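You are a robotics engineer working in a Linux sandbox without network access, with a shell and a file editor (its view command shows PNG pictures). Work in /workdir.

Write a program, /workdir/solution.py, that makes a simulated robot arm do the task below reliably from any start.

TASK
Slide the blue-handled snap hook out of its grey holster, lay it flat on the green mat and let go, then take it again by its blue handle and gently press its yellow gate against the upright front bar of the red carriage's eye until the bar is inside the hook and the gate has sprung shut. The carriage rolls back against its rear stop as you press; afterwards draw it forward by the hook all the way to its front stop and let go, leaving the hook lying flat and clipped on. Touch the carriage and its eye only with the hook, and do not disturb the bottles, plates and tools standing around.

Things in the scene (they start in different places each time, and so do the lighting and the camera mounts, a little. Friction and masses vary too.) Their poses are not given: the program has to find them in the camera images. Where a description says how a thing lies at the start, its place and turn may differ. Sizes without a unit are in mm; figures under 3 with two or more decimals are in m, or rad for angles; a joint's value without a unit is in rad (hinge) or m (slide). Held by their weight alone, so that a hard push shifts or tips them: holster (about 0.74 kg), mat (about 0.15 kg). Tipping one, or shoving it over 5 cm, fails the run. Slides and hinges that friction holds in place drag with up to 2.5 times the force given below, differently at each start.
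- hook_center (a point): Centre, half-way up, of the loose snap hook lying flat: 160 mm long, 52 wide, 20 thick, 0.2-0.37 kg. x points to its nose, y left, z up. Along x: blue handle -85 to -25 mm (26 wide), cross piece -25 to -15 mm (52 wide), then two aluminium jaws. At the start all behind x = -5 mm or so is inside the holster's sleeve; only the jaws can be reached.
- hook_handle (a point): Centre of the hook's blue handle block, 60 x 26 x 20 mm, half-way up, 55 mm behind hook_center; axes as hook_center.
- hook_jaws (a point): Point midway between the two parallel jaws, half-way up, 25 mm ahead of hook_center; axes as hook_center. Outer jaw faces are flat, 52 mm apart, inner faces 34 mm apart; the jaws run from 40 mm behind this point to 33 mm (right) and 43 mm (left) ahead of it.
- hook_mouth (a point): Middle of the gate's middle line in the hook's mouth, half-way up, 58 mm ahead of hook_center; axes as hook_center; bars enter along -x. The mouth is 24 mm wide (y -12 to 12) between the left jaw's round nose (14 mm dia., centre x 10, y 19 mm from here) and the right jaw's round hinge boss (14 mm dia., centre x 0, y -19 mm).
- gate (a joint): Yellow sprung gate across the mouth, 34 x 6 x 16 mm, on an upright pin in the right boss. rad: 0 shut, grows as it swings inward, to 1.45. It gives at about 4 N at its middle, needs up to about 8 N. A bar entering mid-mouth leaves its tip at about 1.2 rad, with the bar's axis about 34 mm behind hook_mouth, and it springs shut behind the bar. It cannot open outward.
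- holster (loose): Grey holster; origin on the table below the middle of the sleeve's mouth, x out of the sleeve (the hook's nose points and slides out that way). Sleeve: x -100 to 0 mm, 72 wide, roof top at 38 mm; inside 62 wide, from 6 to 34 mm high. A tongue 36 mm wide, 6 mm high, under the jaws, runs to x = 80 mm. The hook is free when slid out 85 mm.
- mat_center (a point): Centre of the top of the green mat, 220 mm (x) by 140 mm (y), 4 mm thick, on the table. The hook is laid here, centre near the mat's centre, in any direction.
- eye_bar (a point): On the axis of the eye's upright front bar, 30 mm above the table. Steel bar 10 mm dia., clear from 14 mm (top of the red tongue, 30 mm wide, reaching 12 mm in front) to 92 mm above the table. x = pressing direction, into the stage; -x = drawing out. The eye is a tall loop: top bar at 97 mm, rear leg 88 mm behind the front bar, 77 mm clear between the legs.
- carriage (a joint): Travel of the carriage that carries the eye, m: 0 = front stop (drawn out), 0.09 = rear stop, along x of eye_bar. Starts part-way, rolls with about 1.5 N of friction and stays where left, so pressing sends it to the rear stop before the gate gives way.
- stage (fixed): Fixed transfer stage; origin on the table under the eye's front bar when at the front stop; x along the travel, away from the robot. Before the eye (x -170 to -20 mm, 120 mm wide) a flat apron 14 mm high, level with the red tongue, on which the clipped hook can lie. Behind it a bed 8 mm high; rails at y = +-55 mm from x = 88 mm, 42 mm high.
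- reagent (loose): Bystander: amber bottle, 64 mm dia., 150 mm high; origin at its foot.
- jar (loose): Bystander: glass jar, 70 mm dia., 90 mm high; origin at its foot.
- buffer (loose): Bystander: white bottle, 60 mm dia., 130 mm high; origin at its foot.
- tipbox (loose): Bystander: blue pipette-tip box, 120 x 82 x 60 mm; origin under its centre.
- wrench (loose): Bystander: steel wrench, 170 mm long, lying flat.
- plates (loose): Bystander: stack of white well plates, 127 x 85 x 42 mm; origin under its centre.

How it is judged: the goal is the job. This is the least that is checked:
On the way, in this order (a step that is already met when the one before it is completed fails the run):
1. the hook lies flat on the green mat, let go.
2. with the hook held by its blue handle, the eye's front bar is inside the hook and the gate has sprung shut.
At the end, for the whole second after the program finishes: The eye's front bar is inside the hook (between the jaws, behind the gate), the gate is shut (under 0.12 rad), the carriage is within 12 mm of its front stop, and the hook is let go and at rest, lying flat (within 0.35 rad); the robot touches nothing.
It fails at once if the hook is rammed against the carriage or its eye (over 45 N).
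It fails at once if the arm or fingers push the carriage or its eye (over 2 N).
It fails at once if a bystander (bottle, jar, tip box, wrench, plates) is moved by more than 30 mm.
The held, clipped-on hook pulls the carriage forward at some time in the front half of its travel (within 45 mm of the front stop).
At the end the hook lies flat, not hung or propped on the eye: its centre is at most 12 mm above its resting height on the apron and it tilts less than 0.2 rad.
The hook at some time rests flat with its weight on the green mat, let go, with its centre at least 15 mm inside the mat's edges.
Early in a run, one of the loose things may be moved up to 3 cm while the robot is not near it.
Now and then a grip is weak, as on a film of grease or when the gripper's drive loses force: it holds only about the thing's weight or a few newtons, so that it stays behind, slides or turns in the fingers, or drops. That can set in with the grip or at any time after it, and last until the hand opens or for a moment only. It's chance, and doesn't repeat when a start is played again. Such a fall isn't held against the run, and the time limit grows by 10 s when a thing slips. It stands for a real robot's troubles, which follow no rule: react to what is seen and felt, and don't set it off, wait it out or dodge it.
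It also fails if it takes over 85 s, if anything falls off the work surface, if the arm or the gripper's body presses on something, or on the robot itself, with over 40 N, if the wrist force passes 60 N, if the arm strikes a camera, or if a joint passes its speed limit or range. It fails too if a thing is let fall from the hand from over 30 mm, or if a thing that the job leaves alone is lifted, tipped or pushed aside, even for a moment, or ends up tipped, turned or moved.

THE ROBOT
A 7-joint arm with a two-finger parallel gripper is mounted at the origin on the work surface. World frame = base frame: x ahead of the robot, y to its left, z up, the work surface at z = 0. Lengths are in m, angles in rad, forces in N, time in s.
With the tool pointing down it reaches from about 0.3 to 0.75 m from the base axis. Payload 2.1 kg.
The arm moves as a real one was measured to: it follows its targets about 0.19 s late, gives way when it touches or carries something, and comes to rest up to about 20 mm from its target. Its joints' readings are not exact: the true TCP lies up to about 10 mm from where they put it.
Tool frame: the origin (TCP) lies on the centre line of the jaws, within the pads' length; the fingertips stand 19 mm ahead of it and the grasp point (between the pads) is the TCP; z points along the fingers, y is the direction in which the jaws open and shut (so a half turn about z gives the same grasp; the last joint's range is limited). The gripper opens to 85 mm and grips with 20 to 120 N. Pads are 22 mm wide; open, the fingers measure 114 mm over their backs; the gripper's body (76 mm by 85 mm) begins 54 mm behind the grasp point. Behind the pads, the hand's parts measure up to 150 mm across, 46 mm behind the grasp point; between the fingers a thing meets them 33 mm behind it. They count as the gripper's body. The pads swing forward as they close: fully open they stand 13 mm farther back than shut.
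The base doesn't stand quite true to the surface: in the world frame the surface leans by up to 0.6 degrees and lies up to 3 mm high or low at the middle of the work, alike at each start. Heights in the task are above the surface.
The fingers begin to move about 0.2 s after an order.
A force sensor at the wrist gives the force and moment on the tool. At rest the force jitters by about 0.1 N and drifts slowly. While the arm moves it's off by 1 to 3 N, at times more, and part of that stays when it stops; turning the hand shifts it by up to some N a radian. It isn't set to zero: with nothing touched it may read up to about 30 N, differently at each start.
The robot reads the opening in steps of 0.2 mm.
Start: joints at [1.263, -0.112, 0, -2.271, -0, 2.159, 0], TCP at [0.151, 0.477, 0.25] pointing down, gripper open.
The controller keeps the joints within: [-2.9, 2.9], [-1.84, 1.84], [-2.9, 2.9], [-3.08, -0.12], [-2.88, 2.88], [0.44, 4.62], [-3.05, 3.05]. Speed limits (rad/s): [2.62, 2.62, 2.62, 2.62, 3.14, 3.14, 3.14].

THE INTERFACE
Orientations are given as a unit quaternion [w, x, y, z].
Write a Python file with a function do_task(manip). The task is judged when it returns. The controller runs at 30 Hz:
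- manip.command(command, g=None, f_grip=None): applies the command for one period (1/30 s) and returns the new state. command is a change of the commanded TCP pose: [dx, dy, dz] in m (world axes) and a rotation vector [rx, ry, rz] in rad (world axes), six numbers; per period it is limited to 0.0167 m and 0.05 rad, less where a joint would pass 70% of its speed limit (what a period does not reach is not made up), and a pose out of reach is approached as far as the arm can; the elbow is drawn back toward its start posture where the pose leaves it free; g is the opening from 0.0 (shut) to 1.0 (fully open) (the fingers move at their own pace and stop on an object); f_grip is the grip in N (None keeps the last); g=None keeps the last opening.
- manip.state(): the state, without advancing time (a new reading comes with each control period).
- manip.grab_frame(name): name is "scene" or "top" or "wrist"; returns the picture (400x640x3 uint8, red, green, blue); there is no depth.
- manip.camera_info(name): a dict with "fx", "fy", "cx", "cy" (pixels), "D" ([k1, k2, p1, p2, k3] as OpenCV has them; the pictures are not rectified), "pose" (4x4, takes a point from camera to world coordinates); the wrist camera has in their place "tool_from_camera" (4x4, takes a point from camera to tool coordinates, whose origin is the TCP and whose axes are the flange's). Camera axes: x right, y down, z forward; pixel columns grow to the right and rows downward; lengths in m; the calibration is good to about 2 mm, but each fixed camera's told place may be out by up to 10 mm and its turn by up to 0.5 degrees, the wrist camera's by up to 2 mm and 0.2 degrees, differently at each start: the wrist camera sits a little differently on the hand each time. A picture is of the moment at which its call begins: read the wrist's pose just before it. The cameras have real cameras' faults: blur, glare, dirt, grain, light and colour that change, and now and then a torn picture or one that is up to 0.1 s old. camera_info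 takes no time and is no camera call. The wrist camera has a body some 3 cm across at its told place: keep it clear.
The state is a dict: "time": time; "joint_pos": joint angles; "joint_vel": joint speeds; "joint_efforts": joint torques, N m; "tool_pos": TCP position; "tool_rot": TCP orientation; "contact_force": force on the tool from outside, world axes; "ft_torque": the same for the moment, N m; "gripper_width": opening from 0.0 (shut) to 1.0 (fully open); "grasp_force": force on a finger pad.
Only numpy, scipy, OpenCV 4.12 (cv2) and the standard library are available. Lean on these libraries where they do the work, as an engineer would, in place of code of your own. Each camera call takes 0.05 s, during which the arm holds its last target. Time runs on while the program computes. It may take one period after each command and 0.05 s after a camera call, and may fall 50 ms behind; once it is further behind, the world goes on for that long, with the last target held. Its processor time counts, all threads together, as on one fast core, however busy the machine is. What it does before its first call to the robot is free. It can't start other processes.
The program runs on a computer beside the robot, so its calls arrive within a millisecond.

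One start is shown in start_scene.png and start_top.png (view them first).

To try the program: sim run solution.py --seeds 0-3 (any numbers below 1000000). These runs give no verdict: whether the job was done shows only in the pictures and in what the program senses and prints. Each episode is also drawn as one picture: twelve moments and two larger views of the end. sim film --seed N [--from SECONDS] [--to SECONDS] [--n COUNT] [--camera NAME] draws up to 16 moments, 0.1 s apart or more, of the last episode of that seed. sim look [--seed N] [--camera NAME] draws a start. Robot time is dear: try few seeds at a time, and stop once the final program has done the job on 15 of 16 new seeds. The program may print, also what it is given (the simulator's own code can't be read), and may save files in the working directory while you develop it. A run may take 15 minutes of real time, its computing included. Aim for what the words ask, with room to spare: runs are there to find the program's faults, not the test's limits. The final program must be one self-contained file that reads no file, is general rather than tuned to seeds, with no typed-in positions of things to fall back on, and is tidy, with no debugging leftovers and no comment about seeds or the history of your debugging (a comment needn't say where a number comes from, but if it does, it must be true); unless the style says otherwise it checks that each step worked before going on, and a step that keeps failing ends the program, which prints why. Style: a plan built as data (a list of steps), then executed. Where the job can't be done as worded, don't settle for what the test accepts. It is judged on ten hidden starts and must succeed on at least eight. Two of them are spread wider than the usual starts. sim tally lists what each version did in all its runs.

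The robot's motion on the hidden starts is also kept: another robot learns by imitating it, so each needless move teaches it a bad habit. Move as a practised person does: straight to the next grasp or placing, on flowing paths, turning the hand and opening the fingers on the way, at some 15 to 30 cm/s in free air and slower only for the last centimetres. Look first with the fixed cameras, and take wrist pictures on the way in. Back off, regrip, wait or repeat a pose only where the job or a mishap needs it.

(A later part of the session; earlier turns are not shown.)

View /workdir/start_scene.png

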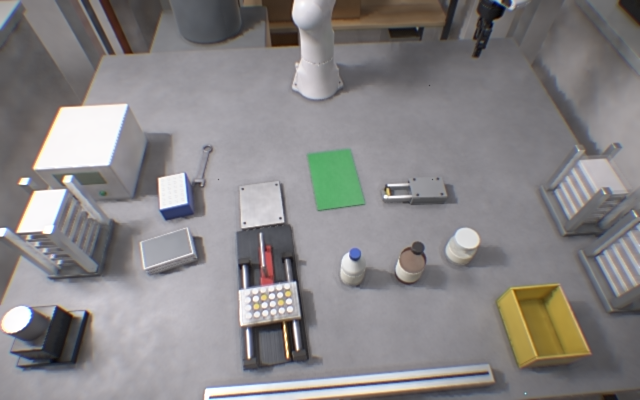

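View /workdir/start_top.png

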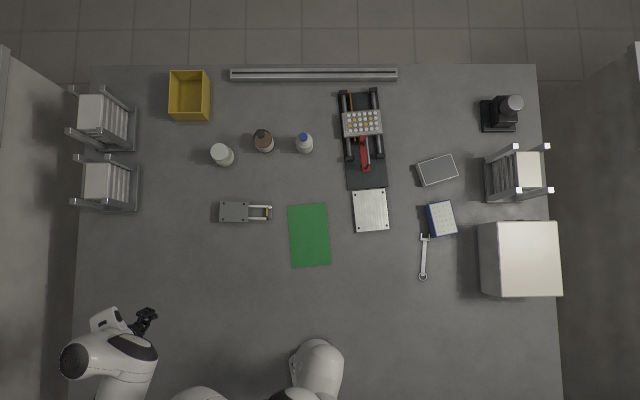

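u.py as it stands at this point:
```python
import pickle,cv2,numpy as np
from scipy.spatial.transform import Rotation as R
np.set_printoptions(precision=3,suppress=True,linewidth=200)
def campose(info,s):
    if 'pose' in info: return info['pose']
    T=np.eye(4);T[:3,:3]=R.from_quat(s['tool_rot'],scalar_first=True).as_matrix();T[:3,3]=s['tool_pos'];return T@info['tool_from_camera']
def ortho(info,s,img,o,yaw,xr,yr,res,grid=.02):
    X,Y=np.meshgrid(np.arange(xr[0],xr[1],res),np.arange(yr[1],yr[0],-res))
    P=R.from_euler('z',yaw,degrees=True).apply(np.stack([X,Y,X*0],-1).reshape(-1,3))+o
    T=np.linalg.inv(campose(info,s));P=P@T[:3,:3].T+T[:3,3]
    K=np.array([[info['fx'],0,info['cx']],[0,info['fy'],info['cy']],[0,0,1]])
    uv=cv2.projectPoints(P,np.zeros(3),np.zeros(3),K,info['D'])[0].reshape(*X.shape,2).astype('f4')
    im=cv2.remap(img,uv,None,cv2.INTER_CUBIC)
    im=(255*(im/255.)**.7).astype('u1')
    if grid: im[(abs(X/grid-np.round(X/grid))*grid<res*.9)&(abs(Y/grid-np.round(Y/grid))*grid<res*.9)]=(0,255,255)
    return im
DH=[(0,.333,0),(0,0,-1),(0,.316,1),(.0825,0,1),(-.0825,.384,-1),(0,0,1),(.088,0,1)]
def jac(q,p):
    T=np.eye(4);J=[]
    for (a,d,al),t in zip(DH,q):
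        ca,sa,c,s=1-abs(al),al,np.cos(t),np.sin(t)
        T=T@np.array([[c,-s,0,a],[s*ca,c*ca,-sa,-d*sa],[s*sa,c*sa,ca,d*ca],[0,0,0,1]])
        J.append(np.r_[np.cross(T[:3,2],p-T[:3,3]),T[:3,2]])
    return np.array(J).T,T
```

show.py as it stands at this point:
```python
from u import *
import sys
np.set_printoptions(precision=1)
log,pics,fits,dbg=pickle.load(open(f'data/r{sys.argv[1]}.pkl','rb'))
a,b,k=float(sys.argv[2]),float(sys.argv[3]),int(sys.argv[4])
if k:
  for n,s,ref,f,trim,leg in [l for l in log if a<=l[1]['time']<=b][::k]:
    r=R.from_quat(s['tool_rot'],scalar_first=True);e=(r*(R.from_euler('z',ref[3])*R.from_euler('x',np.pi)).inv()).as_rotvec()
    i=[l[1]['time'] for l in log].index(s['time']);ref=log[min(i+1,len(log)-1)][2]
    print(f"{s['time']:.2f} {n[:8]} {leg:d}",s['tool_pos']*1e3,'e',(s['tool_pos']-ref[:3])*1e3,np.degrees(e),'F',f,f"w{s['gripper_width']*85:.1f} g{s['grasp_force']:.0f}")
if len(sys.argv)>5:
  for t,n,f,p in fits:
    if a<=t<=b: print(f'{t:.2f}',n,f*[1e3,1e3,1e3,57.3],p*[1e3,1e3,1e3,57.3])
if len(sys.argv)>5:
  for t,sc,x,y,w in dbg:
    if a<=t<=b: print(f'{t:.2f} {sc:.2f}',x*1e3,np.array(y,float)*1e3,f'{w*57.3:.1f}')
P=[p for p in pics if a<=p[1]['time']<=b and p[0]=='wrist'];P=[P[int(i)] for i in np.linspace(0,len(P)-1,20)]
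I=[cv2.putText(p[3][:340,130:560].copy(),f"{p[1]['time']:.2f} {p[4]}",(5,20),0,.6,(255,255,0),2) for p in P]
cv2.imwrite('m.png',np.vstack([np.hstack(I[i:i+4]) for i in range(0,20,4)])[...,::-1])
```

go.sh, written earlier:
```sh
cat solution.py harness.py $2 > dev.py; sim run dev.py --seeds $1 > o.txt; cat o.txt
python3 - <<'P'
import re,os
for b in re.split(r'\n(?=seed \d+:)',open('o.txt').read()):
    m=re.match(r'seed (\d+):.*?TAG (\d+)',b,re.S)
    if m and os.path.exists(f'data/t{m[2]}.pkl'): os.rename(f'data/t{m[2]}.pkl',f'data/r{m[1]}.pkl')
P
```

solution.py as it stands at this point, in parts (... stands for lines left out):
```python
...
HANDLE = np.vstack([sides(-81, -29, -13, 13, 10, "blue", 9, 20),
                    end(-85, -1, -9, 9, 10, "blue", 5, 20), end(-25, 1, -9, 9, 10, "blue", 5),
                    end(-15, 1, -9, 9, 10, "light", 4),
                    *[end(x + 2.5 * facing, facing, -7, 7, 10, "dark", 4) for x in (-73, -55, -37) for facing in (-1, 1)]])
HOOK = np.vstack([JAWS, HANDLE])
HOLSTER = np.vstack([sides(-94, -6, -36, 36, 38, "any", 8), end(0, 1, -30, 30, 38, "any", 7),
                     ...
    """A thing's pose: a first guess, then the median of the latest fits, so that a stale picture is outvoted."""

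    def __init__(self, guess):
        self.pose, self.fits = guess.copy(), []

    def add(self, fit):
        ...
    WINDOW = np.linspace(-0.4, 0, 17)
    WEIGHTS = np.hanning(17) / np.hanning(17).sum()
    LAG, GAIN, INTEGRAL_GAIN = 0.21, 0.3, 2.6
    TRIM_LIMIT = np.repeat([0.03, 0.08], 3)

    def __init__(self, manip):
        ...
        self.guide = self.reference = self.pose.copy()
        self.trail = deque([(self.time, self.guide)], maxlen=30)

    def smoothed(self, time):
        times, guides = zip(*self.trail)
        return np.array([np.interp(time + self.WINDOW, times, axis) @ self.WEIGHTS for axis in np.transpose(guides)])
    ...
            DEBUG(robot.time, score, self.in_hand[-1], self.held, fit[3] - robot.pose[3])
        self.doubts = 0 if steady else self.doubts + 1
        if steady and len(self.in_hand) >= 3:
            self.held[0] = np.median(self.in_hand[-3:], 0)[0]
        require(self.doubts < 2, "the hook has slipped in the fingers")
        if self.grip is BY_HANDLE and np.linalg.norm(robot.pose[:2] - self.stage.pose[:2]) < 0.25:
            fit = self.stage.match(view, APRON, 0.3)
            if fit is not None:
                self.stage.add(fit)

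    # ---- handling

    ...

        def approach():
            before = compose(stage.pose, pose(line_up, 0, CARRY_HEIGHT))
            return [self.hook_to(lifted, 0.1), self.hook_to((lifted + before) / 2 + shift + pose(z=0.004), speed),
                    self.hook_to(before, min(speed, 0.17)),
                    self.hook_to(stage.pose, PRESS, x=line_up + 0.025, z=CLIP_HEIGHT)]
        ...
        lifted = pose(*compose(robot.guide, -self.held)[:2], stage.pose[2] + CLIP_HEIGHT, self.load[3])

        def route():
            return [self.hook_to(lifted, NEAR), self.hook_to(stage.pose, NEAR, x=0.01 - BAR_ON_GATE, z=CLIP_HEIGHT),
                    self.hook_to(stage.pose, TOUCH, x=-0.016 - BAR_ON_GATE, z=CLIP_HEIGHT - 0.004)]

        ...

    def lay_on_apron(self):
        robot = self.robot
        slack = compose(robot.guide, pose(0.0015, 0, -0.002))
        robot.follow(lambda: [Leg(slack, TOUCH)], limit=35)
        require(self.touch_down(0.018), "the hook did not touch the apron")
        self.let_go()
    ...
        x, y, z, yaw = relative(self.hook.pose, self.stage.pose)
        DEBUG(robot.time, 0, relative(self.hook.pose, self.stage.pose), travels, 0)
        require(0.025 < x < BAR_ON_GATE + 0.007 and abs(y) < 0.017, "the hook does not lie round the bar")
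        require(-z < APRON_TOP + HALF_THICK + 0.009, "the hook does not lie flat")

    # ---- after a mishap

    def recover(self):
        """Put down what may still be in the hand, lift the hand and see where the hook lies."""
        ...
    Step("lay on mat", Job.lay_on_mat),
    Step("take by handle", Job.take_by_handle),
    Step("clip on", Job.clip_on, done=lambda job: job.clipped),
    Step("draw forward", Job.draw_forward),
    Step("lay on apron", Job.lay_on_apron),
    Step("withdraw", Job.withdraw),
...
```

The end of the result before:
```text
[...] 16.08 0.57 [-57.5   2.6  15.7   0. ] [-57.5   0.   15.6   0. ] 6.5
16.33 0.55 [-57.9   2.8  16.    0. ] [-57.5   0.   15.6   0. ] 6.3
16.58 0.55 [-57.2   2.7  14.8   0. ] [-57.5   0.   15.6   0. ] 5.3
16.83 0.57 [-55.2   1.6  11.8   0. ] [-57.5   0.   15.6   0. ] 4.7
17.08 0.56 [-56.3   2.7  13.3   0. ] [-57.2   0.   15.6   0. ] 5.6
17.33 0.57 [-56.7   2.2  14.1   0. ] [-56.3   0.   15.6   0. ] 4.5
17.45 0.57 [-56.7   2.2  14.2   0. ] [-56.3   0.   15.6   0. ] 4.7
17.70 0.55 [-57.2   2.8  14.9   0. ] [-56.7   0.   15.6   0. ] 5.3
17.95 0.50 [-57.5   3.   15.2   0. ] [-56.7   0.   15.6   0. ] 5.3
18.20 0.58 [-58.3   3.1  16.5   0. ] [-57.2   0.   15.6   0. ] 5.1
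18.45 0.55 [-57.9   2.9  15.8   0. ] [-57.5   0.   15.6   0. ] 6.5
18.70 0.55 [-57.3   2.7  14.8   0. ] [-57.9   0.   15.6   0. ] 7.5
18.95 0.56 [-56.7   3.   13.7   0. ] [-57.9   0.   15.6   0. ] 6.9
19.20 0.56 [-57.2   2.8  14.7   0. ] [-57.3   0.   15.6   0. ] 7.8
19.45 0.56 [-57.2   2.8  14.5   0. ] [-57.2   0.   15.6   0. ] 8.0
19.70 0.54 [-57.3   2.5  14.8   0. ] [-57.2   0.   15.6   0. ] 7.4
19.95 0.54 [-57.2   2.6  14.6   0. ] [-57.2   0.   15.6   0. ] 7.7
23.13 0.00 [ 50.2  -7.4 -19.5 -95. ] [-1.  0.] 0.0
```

View /workdir/m.png

View /workdir/pics/film_30_3.png

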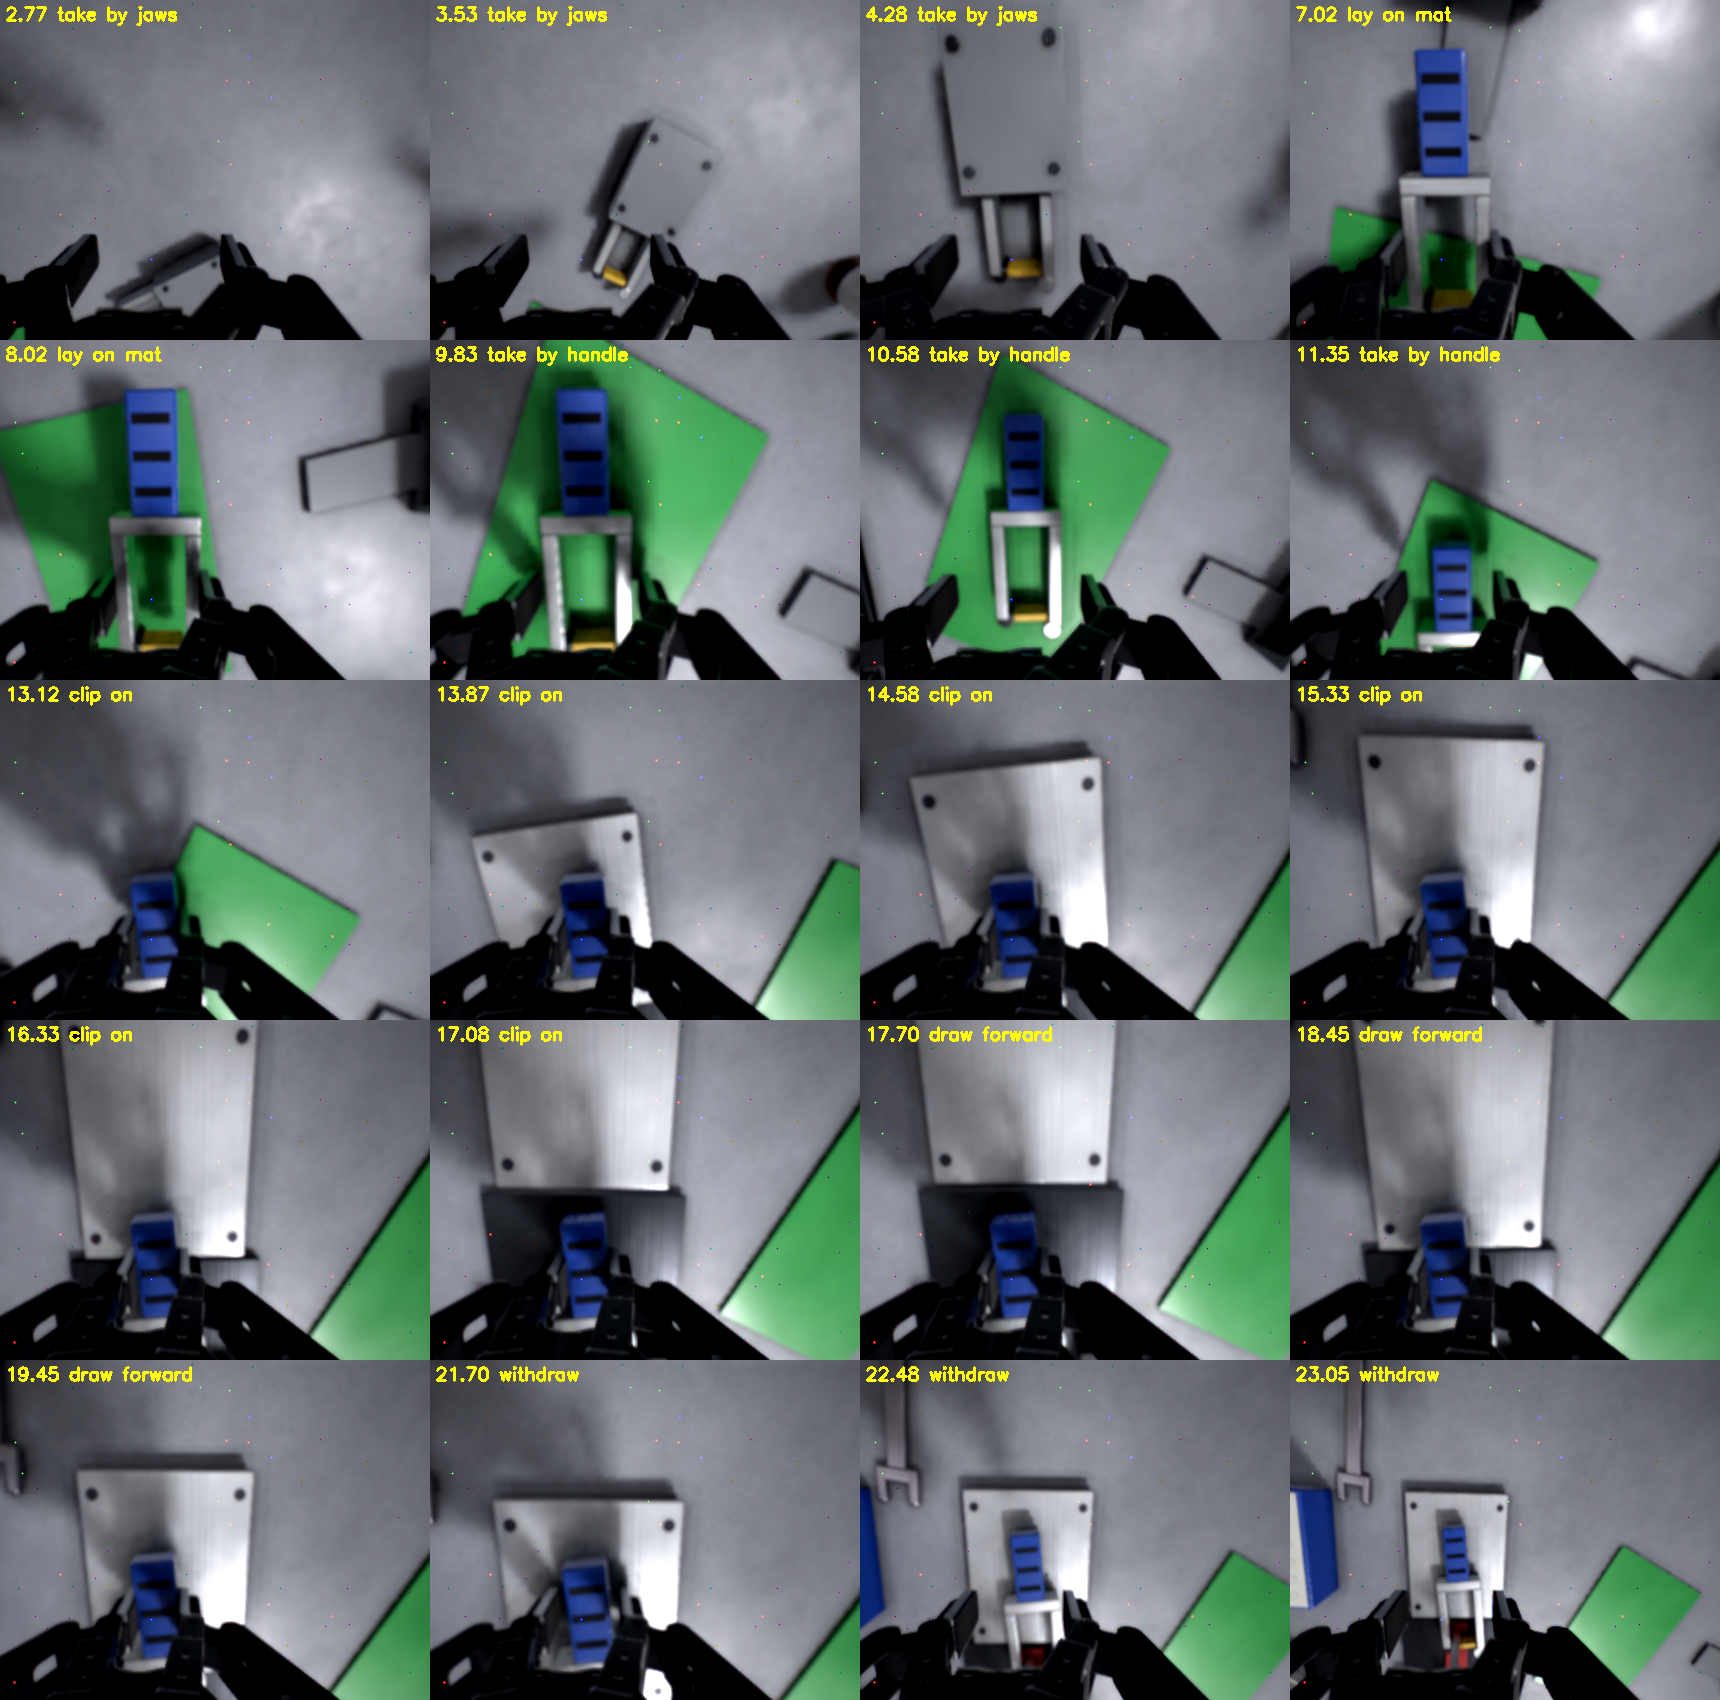

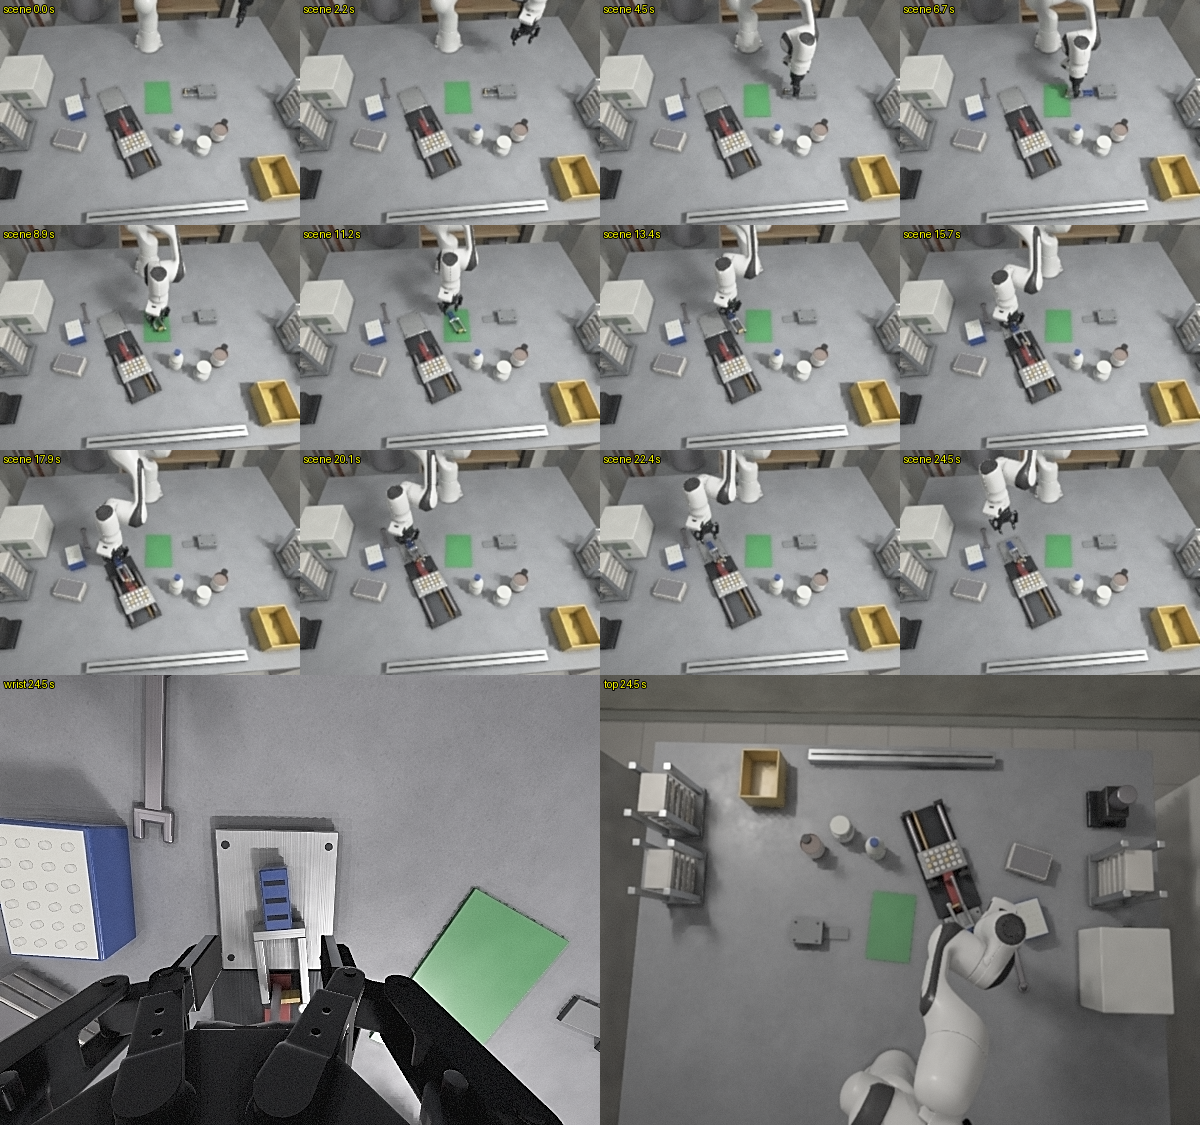

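```bash
cd /workdir; cat > ed.py <<'E'
s=open('solution.py').read()
def rep(a,b):
    global s
    assert s.count(a)==1,(s.count(a),a)
    s=s.replace(a,b);open('solution.py','w').write(s)
def between(a,b,new):
    i=s.index(a);rep(s[i:s.index(b,i)],new)
E
python3 - <<'E'
from ed import *
rep('(-73, -55, -37)','(-72, -55, -38)')
rep('''            fit = self.stage.match(view, APRON, 0.3)
            if fit is not None:
                self.stage.add(fit)
''','''            self.watch_stage(view)

    def watch_stage(self, view):
        offsets = grid(span(0.024, 0.003), span(0.024, 0.003), 0, span(0.025, 0.025))
        fit, score = view.search(APRON, [self.stage.pose], offsets, free_height=True)
        if score > 0.35 and np.all(np.abs(fit - self.stage.guess) < [0.035, 0.035, 0.02, 0.06]):
            self.stage.add(fit)
''')
rep('self.pose, self.fits = guess.copy(), []','self.guess, self.pose, self.fits = guess, guess.copy(), []')
rep('self.held[0] = np.median(self.in_hand[-3:], 0)[0]','self.held[:2] = np.median(self.in_hand[-3:], 0)[:2]')
rep('''    def smoothed(self''','''    def slacken(self):
        """Give way to a level force, so that the hand does not spring off when it lets go."""
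        self.trim[:2] += (np.median(self.forces, 0) - self.zero_force)[:2] / self.STIFFNESS

    def smoothed(self''')
rep('    TRIM_LIMIT = np','    STIFFNESS = 1200  # N/m\n    TRIM_LIMIT = np')
rep('''        slack = compose(robot.guide, pose(0.0015, 0, -0.002))
        robot.follow(lambda: [Leg(slack, TOUCH)], limit=35)''','''        robot.slacken()
        slack = compose(robot.guide, pose(0.001, 0, -0.004))
        robot.follow(lambda: [Leg(slack, NEAR)], limit=35)''')
rep('self.hook_to(lifted, 0.1), self','self.hook_to(lifted, NEAR), self')
rep('''"the hook does not lie flat")
''','''"the hook does not lie flat")
        travels = [travel for travel in travels if travel is not None]
        require(not travels or min(travels) < 0.008, "the carriage is not at its front stop")
''')
E
cat > summ.py <<'E'
from u import *
import sys,glob,os
from solution import relative,compose,pose
np.set_printoptions(precision=1)
I=[]
for sd in sys.argv[1:]:
    log,pics,fits,dbg=pickle.load(open(f'data/r{sd}.pkl','rb'));print('== seed',sd)
    o=[]
    for n in dict.fromkeys(l[0] for l in log):
        L=[l for l in log if l[0]==n];F=np.array([l[3] for l in L]);o.append(f'{n[-6:]}:{np.abs(F).max(0).round().astype(int)}')
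    print(' F',*o)
    for nm,sel in (('jaw',lambda d:d[3][0]>0),('hnd',lambda d:d[3][0]<0)):
        D=[d for d in dbg if d[1]>0 and sel(d)]
        if D:
            X=np.array([np.r_[d[2][:3]*1e3,d[4]*57.3] for d in D]);print(' ',nm,len(D),f'sc {min(d[1] for d in D):.2f}','held0',D[0][3][:3]*1e3,'med',np.median(X,0),'min',X.min(0),'max',X.max(0))
    S=[f[2] for f in fits if f[1]=='stage']
    if S:
        st=np.median(S,0);print('  stage',len(S),'first',*[(f-st)*[1e3,1e3,1e3,57] for f in S[:3]],'nholster',sum(f[1]=='holster' for f in fits))
        H=np.array([relative(st,pose(*(l[1]['tool_pos']+R.from_quat(l[1]['tool_rot'],scalar_first=True).apply([.058-np.median(X[:,0])/1e3,np.median(X[:,1])/1e3,np.median(X[:,2])/1e3])))) for l in log if l[0] in('clip on','draw forward')])*1e3
        k=H[:,0].argmax();m=H[:k][(H[:k,0]>40)&(H[:k,0]<90)]
        if len(m): print(f'  depth {H[k,0]-90:.0f} mouth y {m[:,1].min():.1f}..{m[:,1].max():.1f} zmin {H[abs(H[:,1])<90,2].min():.0f}','end',[(d[2]*1e3,d[3]) for d in dbg if d[1]==0][-1:])
    f=max(glob.glob(f'pics/film_*_{sd}.png'),key=lambda p:int(p.split('_')[1]));im=cv2.imread(f)
    I.append(cv2.putText(np.hstack([im[725:1125,150:450],im[675:1075,700:1100]]),sd,(5,25),0,.9,(0,255,255),2))
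if len(I)%2: I.append(I[0]*0)
cv2.imwrite('e.png',np.vstack([np.hstack(I[i:i+2]) for i in range(0,len(I),2)]))
E
bash go.sh 3-5; python3 summ.py 3 4 5;python3 show.py 4 3 15 6
```

View /workdir/m.png

```text
seed 3: ran (23.99 s, 1.02 s of it while the program computed)
  peaks (forces smoothed over 0.04 s; joint_speed as a share of its limit): {'wrist_N': 14.61, 'joint_speed': 0.46}
  printed:
    [0.0 survey] [0.8 take by jaws] [5.4 lay on mat] [9.8 take by handle] [12.3 clip on] [17.1 draw forward] [20.1 lay on apron] [21.2 withdraw] Done: the hook lies clipped on, with the carriage at its front stop.
    TAG 37330918
seed 4: ran (36.39 s, 0.99 s of it while the program computed)
  peaks (forces smoothed over 0.04 s; joint_speed as a share of its limit): {'wrist_N': 16.05, 'joint_speed': 0.38}
  printed:
    [0.0 survey] [0.7 take by jaws] [5.7 lay on mat] [10.7 take by handle] [13.2 clip on] 'clip on' failed: the wrist camera did not find the stage
    [18.5 take by handle] [20.5 clip on] 'clip on' failed: the wrist camera did not find the stage
    [24.1 take by handle] [26.2 clip on] 'clip on' failed: the wrist camera did not find the stage
    [29.7 take by handle] [31.7 clip on] 'clip on' failed: the wrist camera did not find the stage
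    Giving up: 'clip on' failed 4 times: the wrist camera did not find the stage
    TAG 34834174
seed 5: ran (34.95 s, 1.3 s of it while the program computed)
  peaks (forces smoothed over 0.04 s; joint_speed as a share of its limit): {'wrist_N': 10.77, 'joint_speed': 0.52}
  printed:
    [0.0 survey] [0.8 take by jaws] [5.7 lay on mat] [10.0 take by handle] [12.5 clip on] 'clip on' failed: the wrist camera did not find the stage
    [16.7 take by handle] [18.7 clip on] 'clip on' failed: the wrist camera did not find the stage
    [22.2 take by handle] [24.3 clip on] 'clip on' failed: the wrist camera did not find the stage
    [27.9 take by handle] [30.3 clip on] 'clip on' failed: the wrist camera did not find the stage
    Giving up: 'clip on' failed 4 times: the wrist camera did not find the stage
    TAG 35887438
seed 3 drawn, picture: /workdir/pics/film_33_3.png
seed 4 drawn, picture: /workdir/pics/film_33_4.png
seed 5 drawn, picture: /workdir/pics/film_33_5.png
3 run
== seed 3
 F y jaws:[2 2 2] on mat:[2 2 7] handle:[2 1 1] lip on:[6 3 4] orward:[7 1 1]  apron:[9 1 6] thdraw:[1 1 1]
  jaw 8 sc 0.85 held0 [17.   0.  10.3] med [19.4  1.2 12.  -0.2] min [19.3  1.  11.7 -0.9] max [19.5  1.4 12.1  0.4]
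  hnd 32 sc 0.52 held0 [-52.7   0.   11. ] med [-52.6   1.3   9.7   0.8] min [-53.3   0.4   9.   -0.3] max [-52.1   2.4  10.9   2.5]
  stage 28 first [3.1 6.6 5.6 0.2] [1.7 3.6 1.4 0.3] [ 0.2  2.5 -0.1  0.3] nholster 6
  depth 51 mouth y -0.5..218.5 zmin 27 end [(array([ 53.2,  -2.9, -28.3, -21.3]), array([0., 0.]))]
== seed 4
 F y jaws:[3 4 2] on mat:[4 3 6] handle:[ 3  3 12] lip on:[4 8 8]
  jaw 9 sc 0.89 held0 [ 17.8 -21.5  13.7] med [ 15.7 -20.6  16.1   0.5] min [ 15.6 -20.7  14.9  -0.1] max [ 16.  -20.3  17.1   0.9]
  hnd 26 sc 0.53 held0 [-49.1   0.   16.3] med [-55.    0.7  13.7   4.7] min [-60.    0.1  12.6   3.5] max [-54.2   2.5  22.2   6.5]
== seed 5
 F y jaws:[2 2 2] on mat:[3 4 8] handle:[3 2 7] lip on:[ 5  3 10]
  jaw 8 sc 0.90 held0 [16.2  0.   8.8] med [20.9  2.   7.3  1.3] min [20.8  1.4  5.7  0.8] max [21.   2.2  7.9  1.8]
  hnd 21 sc 0.57 held0 [-50.2   0.   13. ] med [-53.8   0.2  11.9   2.6] min [-55.   -0.2  11.2   1.7] max [-52.5   0.8  14.    3.8]
3.12 take by  1 [474.6 297.6 152.2] e [-1.1 -0.7 -0.2] [-0.3  0.  -1.5] F [-1.   0.8  0. ] w28.1 g0
3.42 take by  1 [513.2 278.4 140.8] e [-1.9  1.7  0.1] [-0.1 -0.1  1.3] F [ 1.5  2.2 -0.2] w28.1 g0
3.72 take by  1 [552.2 257.5 129.4] e [ 0.9  0.8 -0.5] [ 0.1 -0.5  0.2] F [ 1.2  1.3 -0.8] w28.1 g0
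3.97 take by  2 [584.9 239.5 119.5] e [ 1.9  0.1 -1.1] [ 0.1 -0.6 -2.2] F [ 1.4  1.4 -1. ] w28.1 g0
4.22 take by  2 [616.4 230.  114.4] e [ 0.1 -2.6 -0.8] [-0.4 -0.3 -1.4] F [ 2.5  3.  -0.9] w28.1 g0
4.47 take by  3 [624.1 233.4  92.2] e [-0.2 -0.2  0.5] [-0.6  0.7 -2.2] F [ 1.3  2.6 -0.2] w28.1 g0
4.72 take by  4 [624.8 230.3  61.1] e [ 2.2  3.8 -1.5] [-0.6  0.9 -1.8] F [ 1.1  2.7 -1.3] w28.1 g0
4.97 take by  4 [626.7 226.6  43.1] e [ 4.5  1.6 -1.5] [-0.   0.4 -1.5] F [ 1.   2.8 -0.8] w28.1 g0
5.27 take by  4 [623.  228.4  34.5] e [0.9 2.5 1.7] [ 0.5  0.3 -0.7] F [ 1.2  2.4 -1.1] w28.1 g0
5.47 take by  4 [622.4 228.   32.6] e [0.3 1.9 0.6] [ 0.3  0.1 -0.1] F [-0.3 -0.7  0.2] w28.1 g0
5.67 take by  4 [623.6 226.9  32.8] e [1.5 0.9 0.9] [ 0.2 -0.1  0.3] F [-0.2 -0.9  0.9] w6.7 g89
5.92 lay on m 0 [623.7 226.7  32.4] e [1.6 0.6 0.4] [ 0.2 -0.1  0.7] F [ 0.2 -2.   4.9] w6.7 g90
6.12 lay on m 1 [624.1 225.9  32.4] e [2.4 1.9 0. ] [ 0.2 -0.1  0.8] F [-1.  -1.8  4.2] w6.7 g90
6.32 lay on m 1 [624.7 216.3  32.2] e [ 5.4  4.3 -2. ] [ 0.2 -0.3  0.2] F [-2.3 -1.3  3.4] w6.7 g90
6.52 lay on m 1 [619.3 193.   32.2] e [ 5.5  2.4 -2.7] [-0.1 -0.2 -1. ] F [-1.8 -0.8  2.2] w6.7 g90
6.72 lay on m 2 [611.9 163.9  32.3] e [ 4.3 -3.5 -3. ] [-0.1 -0.  -1. ] F [-1.4 -0.5  1.6] w6.7 g90
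6.92 lay on m 3 [602.  140.8  32.7] e [ 0.7 -3.5 -3.1] [-0.1  0.3 -0.6] F [-1.5 -0.3 -0.2] w6.7 g89
7.12 lay on m 3 [591.7 122.9  35.9] e [ -2.6   0.7 -11.4] [-0.4  0.8  0.7] F [ 0.2 -0.2 -3.1] w6.7 g89
7.37 lay on m 3 [583.3 118.3  46.5] e [ 0.1 -1.4 -4.9] [-0.1  0.5  1.6] F [-0.1  0.6 -2.8] w6.7 g89
7.62 lay on m 3 [572.2 122.9  52.5] e [1.2 1.9 0.7] [0.1 0.1 0.6] F [-0.6 -1.1 -2.6] w6.7 g89
7.87 lay on m 3 [559.7 122.8  51. ] e [ 1.   0.4 -1.3] [0.2 0.1 1.4] F [-0.7 -0.5 -3.6] w6.7 g89
8.12 lay on m 4 [548.8 123.6  51.9] e [ 2.4 -0.3 -0.8] [ 0.2 -0.   1.8] F [-1.3 -1.3 -2.7] w6.7 g89
8.37 lay on m 4 [536.4 129.6  54.2] e [ 2.4 -0.9  0.9] [ 0.2 -0.1  1.9] F [-2.3 -0.  -2.6] w6.7 g89
8.62 lay on m 4 [523.2 139.3  54.4] e [ 1.7 -0.4  0.7] [ 0.2 -0.   2. ] F [-3.9 -0.9 -3.7] w6.7 g89
8.87 lay on m 4 [511.  148.2  54.4] e [ 1.9 -0.9  0.2] [0.2 0.  1.9] F [-2.4  0.6 -3.5] w6.7 g89
9.12 lay on m 5 [498.9 157.   55. ] e [ 2.2 -1.4  0.4] [0.2 0.  1.8] F [-3.3  0.3 -2.3] w6.7 g89
9.37 lay on m 0 [489.3 162.7  52.9] e [-0.9 -0.5  1.6] [ 0.1 -0.   0.1] F [0.2 0.7 0.1] w6.7 g89
9.57 lay on m 0 [485.6 161.9  49.1] e [-4.1 -1.7  6.9] [ 0.1 -0.2  0.7] F [-0.4  0.3  0. ] w6.7 g89
9.77 lay on m 0 [485.4 160.4  42.9] e [-4.3 -3.2  6.4] [ 0.1 -0.2  0.7] F [-0.4  0.3  0.6] w6.7 g89
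9.97 lay on m 0 [484.2 160.1  33.8] e [-5.5 -3.5  1.3] [ 0.  -0.1  0.7] F [-0.9  0.   0.1] w6.7 g89
10.17 lay on m 0 [485.4 161.3  28.4] e [-4.3 -2.3 -0.1] [-0.1 -0.1  0.9] F [-0.8  0.6 -0.5] w6.7 g89
10.37 lay on m 0 [489.7 162.1  28.4] e [-0.  -1.5  3.9] [-0.3 -0.4  0.9] F [-1.   0.6  1.9] w6.7 g89
10.57 lay on m 0 [491.1 162.3  28.3] e [0.4 0.1 0. ] [-0.4 -0.5  0. ] F [-2.3  1.   6.3] w6.7 g90
10.77 take by  0 [492.3 162.4  28.8] e [1.6 0.2 0.5] [-0.2 -0.5 -0.2] F [0. 0. 0.] w20.0 g0
11.02 take by  0 [494.5 162.5  29.9] e [ 3.7  0.3 -0. ] [ 0.1 -0.6 -0.2] F [ 0.4 -0.1  0.3] w28.1 g0
11.27 take by  1 [496.1 164.2  38.4] e [  5.4   2.1 -16.1] [ 0.3 -0.4 -0.1] F [ 0.1 -0.2 -0.3] w28.1 g0
11.52 take by  2 [486.  162.2  63.2] e [21.2  5.8 -2.1] [ 0.1 -0.3 -0. ] F [ 2.4 -0.5  0.3] w28.1 g0
11.77 take by  3 [436.9 150.7  65.8] e [9.6 3.  4.5] [-0.5  1.1  0.1] F [0.9 0.2 0.5] w55.8 g0
12.02 take by  4 [411.5 143.9  52.2] e [-8.9 -2.4  9.2] [-0.3  0.4  0.2] F [-0.5 -0.   1.1] w56.0 g0
12.27 take by  4 [412.1 142.6  39.3] e [-9.  -4.1 11.9] [ 0.2 -0.1 -0. ] F [ 0.3 -0.1  0.6] w56.0 g0
12.57 take by  4 [417.3 146.6  23.6] e [-5.5 -1.4  1.4] [0.3 0.2 0.2] F [-0.5 -0.5  0.3] w56.0 g0
12.77 take by  4 [423.  149.6  22.7] e [-0.2 -0.1  1. ] [ 0.3 -0.   0. ] F [ 0.7  0.1 -1.9] w56.0 g0
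12.97 take by  4 [426.8 149.4  24. ] e [ 3.5 -0.8  2.2] [ 0.2 -0.4 -0.1] F [-0.5 -1.9  1.8] w42.9 g7
13.17 take by  4 [430.7 146.9  26.1] e [ 7.5 -3.3  4.3] [ 0.1 -0.8 -0.3] F [ 0.2 -3.   3.1] w24.5 g86
13.42 clip on 0 [429.4 150.5  26.1] e [6.2 0.3 4.3] [ 0.1 -0.8  0.2] F [-0.  -2.3  4.6] w24.5 g86
13.67 clip on 1 [429.2 151.1  26.1] e [ 4.   1.7 -1.9] [ 0.1 -0.8  0.3] F [ 0.3 -2.   4.8] w24.5 g86
13.92 clip on 1 [426.9 146.6  27.4] e [ -3.1   3.8 -15.9] [-0.3  0.2  0.1] F [ 1.4  0.8 -3.3] w24.5 g86
14.17 clip on 1 [434.5  97.3  37.1] e [  1.6   6.2 -10.6] [-0.7  0.9 -0.2] F [ 3.5  2.1 -6.1] w24.5 g85
14.42 clip on 1 [436.3  19.   46.2] e [ 2.7 -9.6 -3.1] [-0.5  0.5 -0.5] F [ 0.1 -1.3 -5.6] w24.5 g85
14.67 clip on 2 [430.9 -36.   50.7] e [-3.3 -2.1 -0.4] [-0.3  0.3 -0.2] F [ 0.4  0.3 -4.8] w24.5 g85
14.92 clip on 2 [430.2 -83.7  54.5] e [-9.7  3.3  2.6] [-0.1 -0.1 -0. ] F [ 0.6 -0.8 -6.5] w24.5 g85
```

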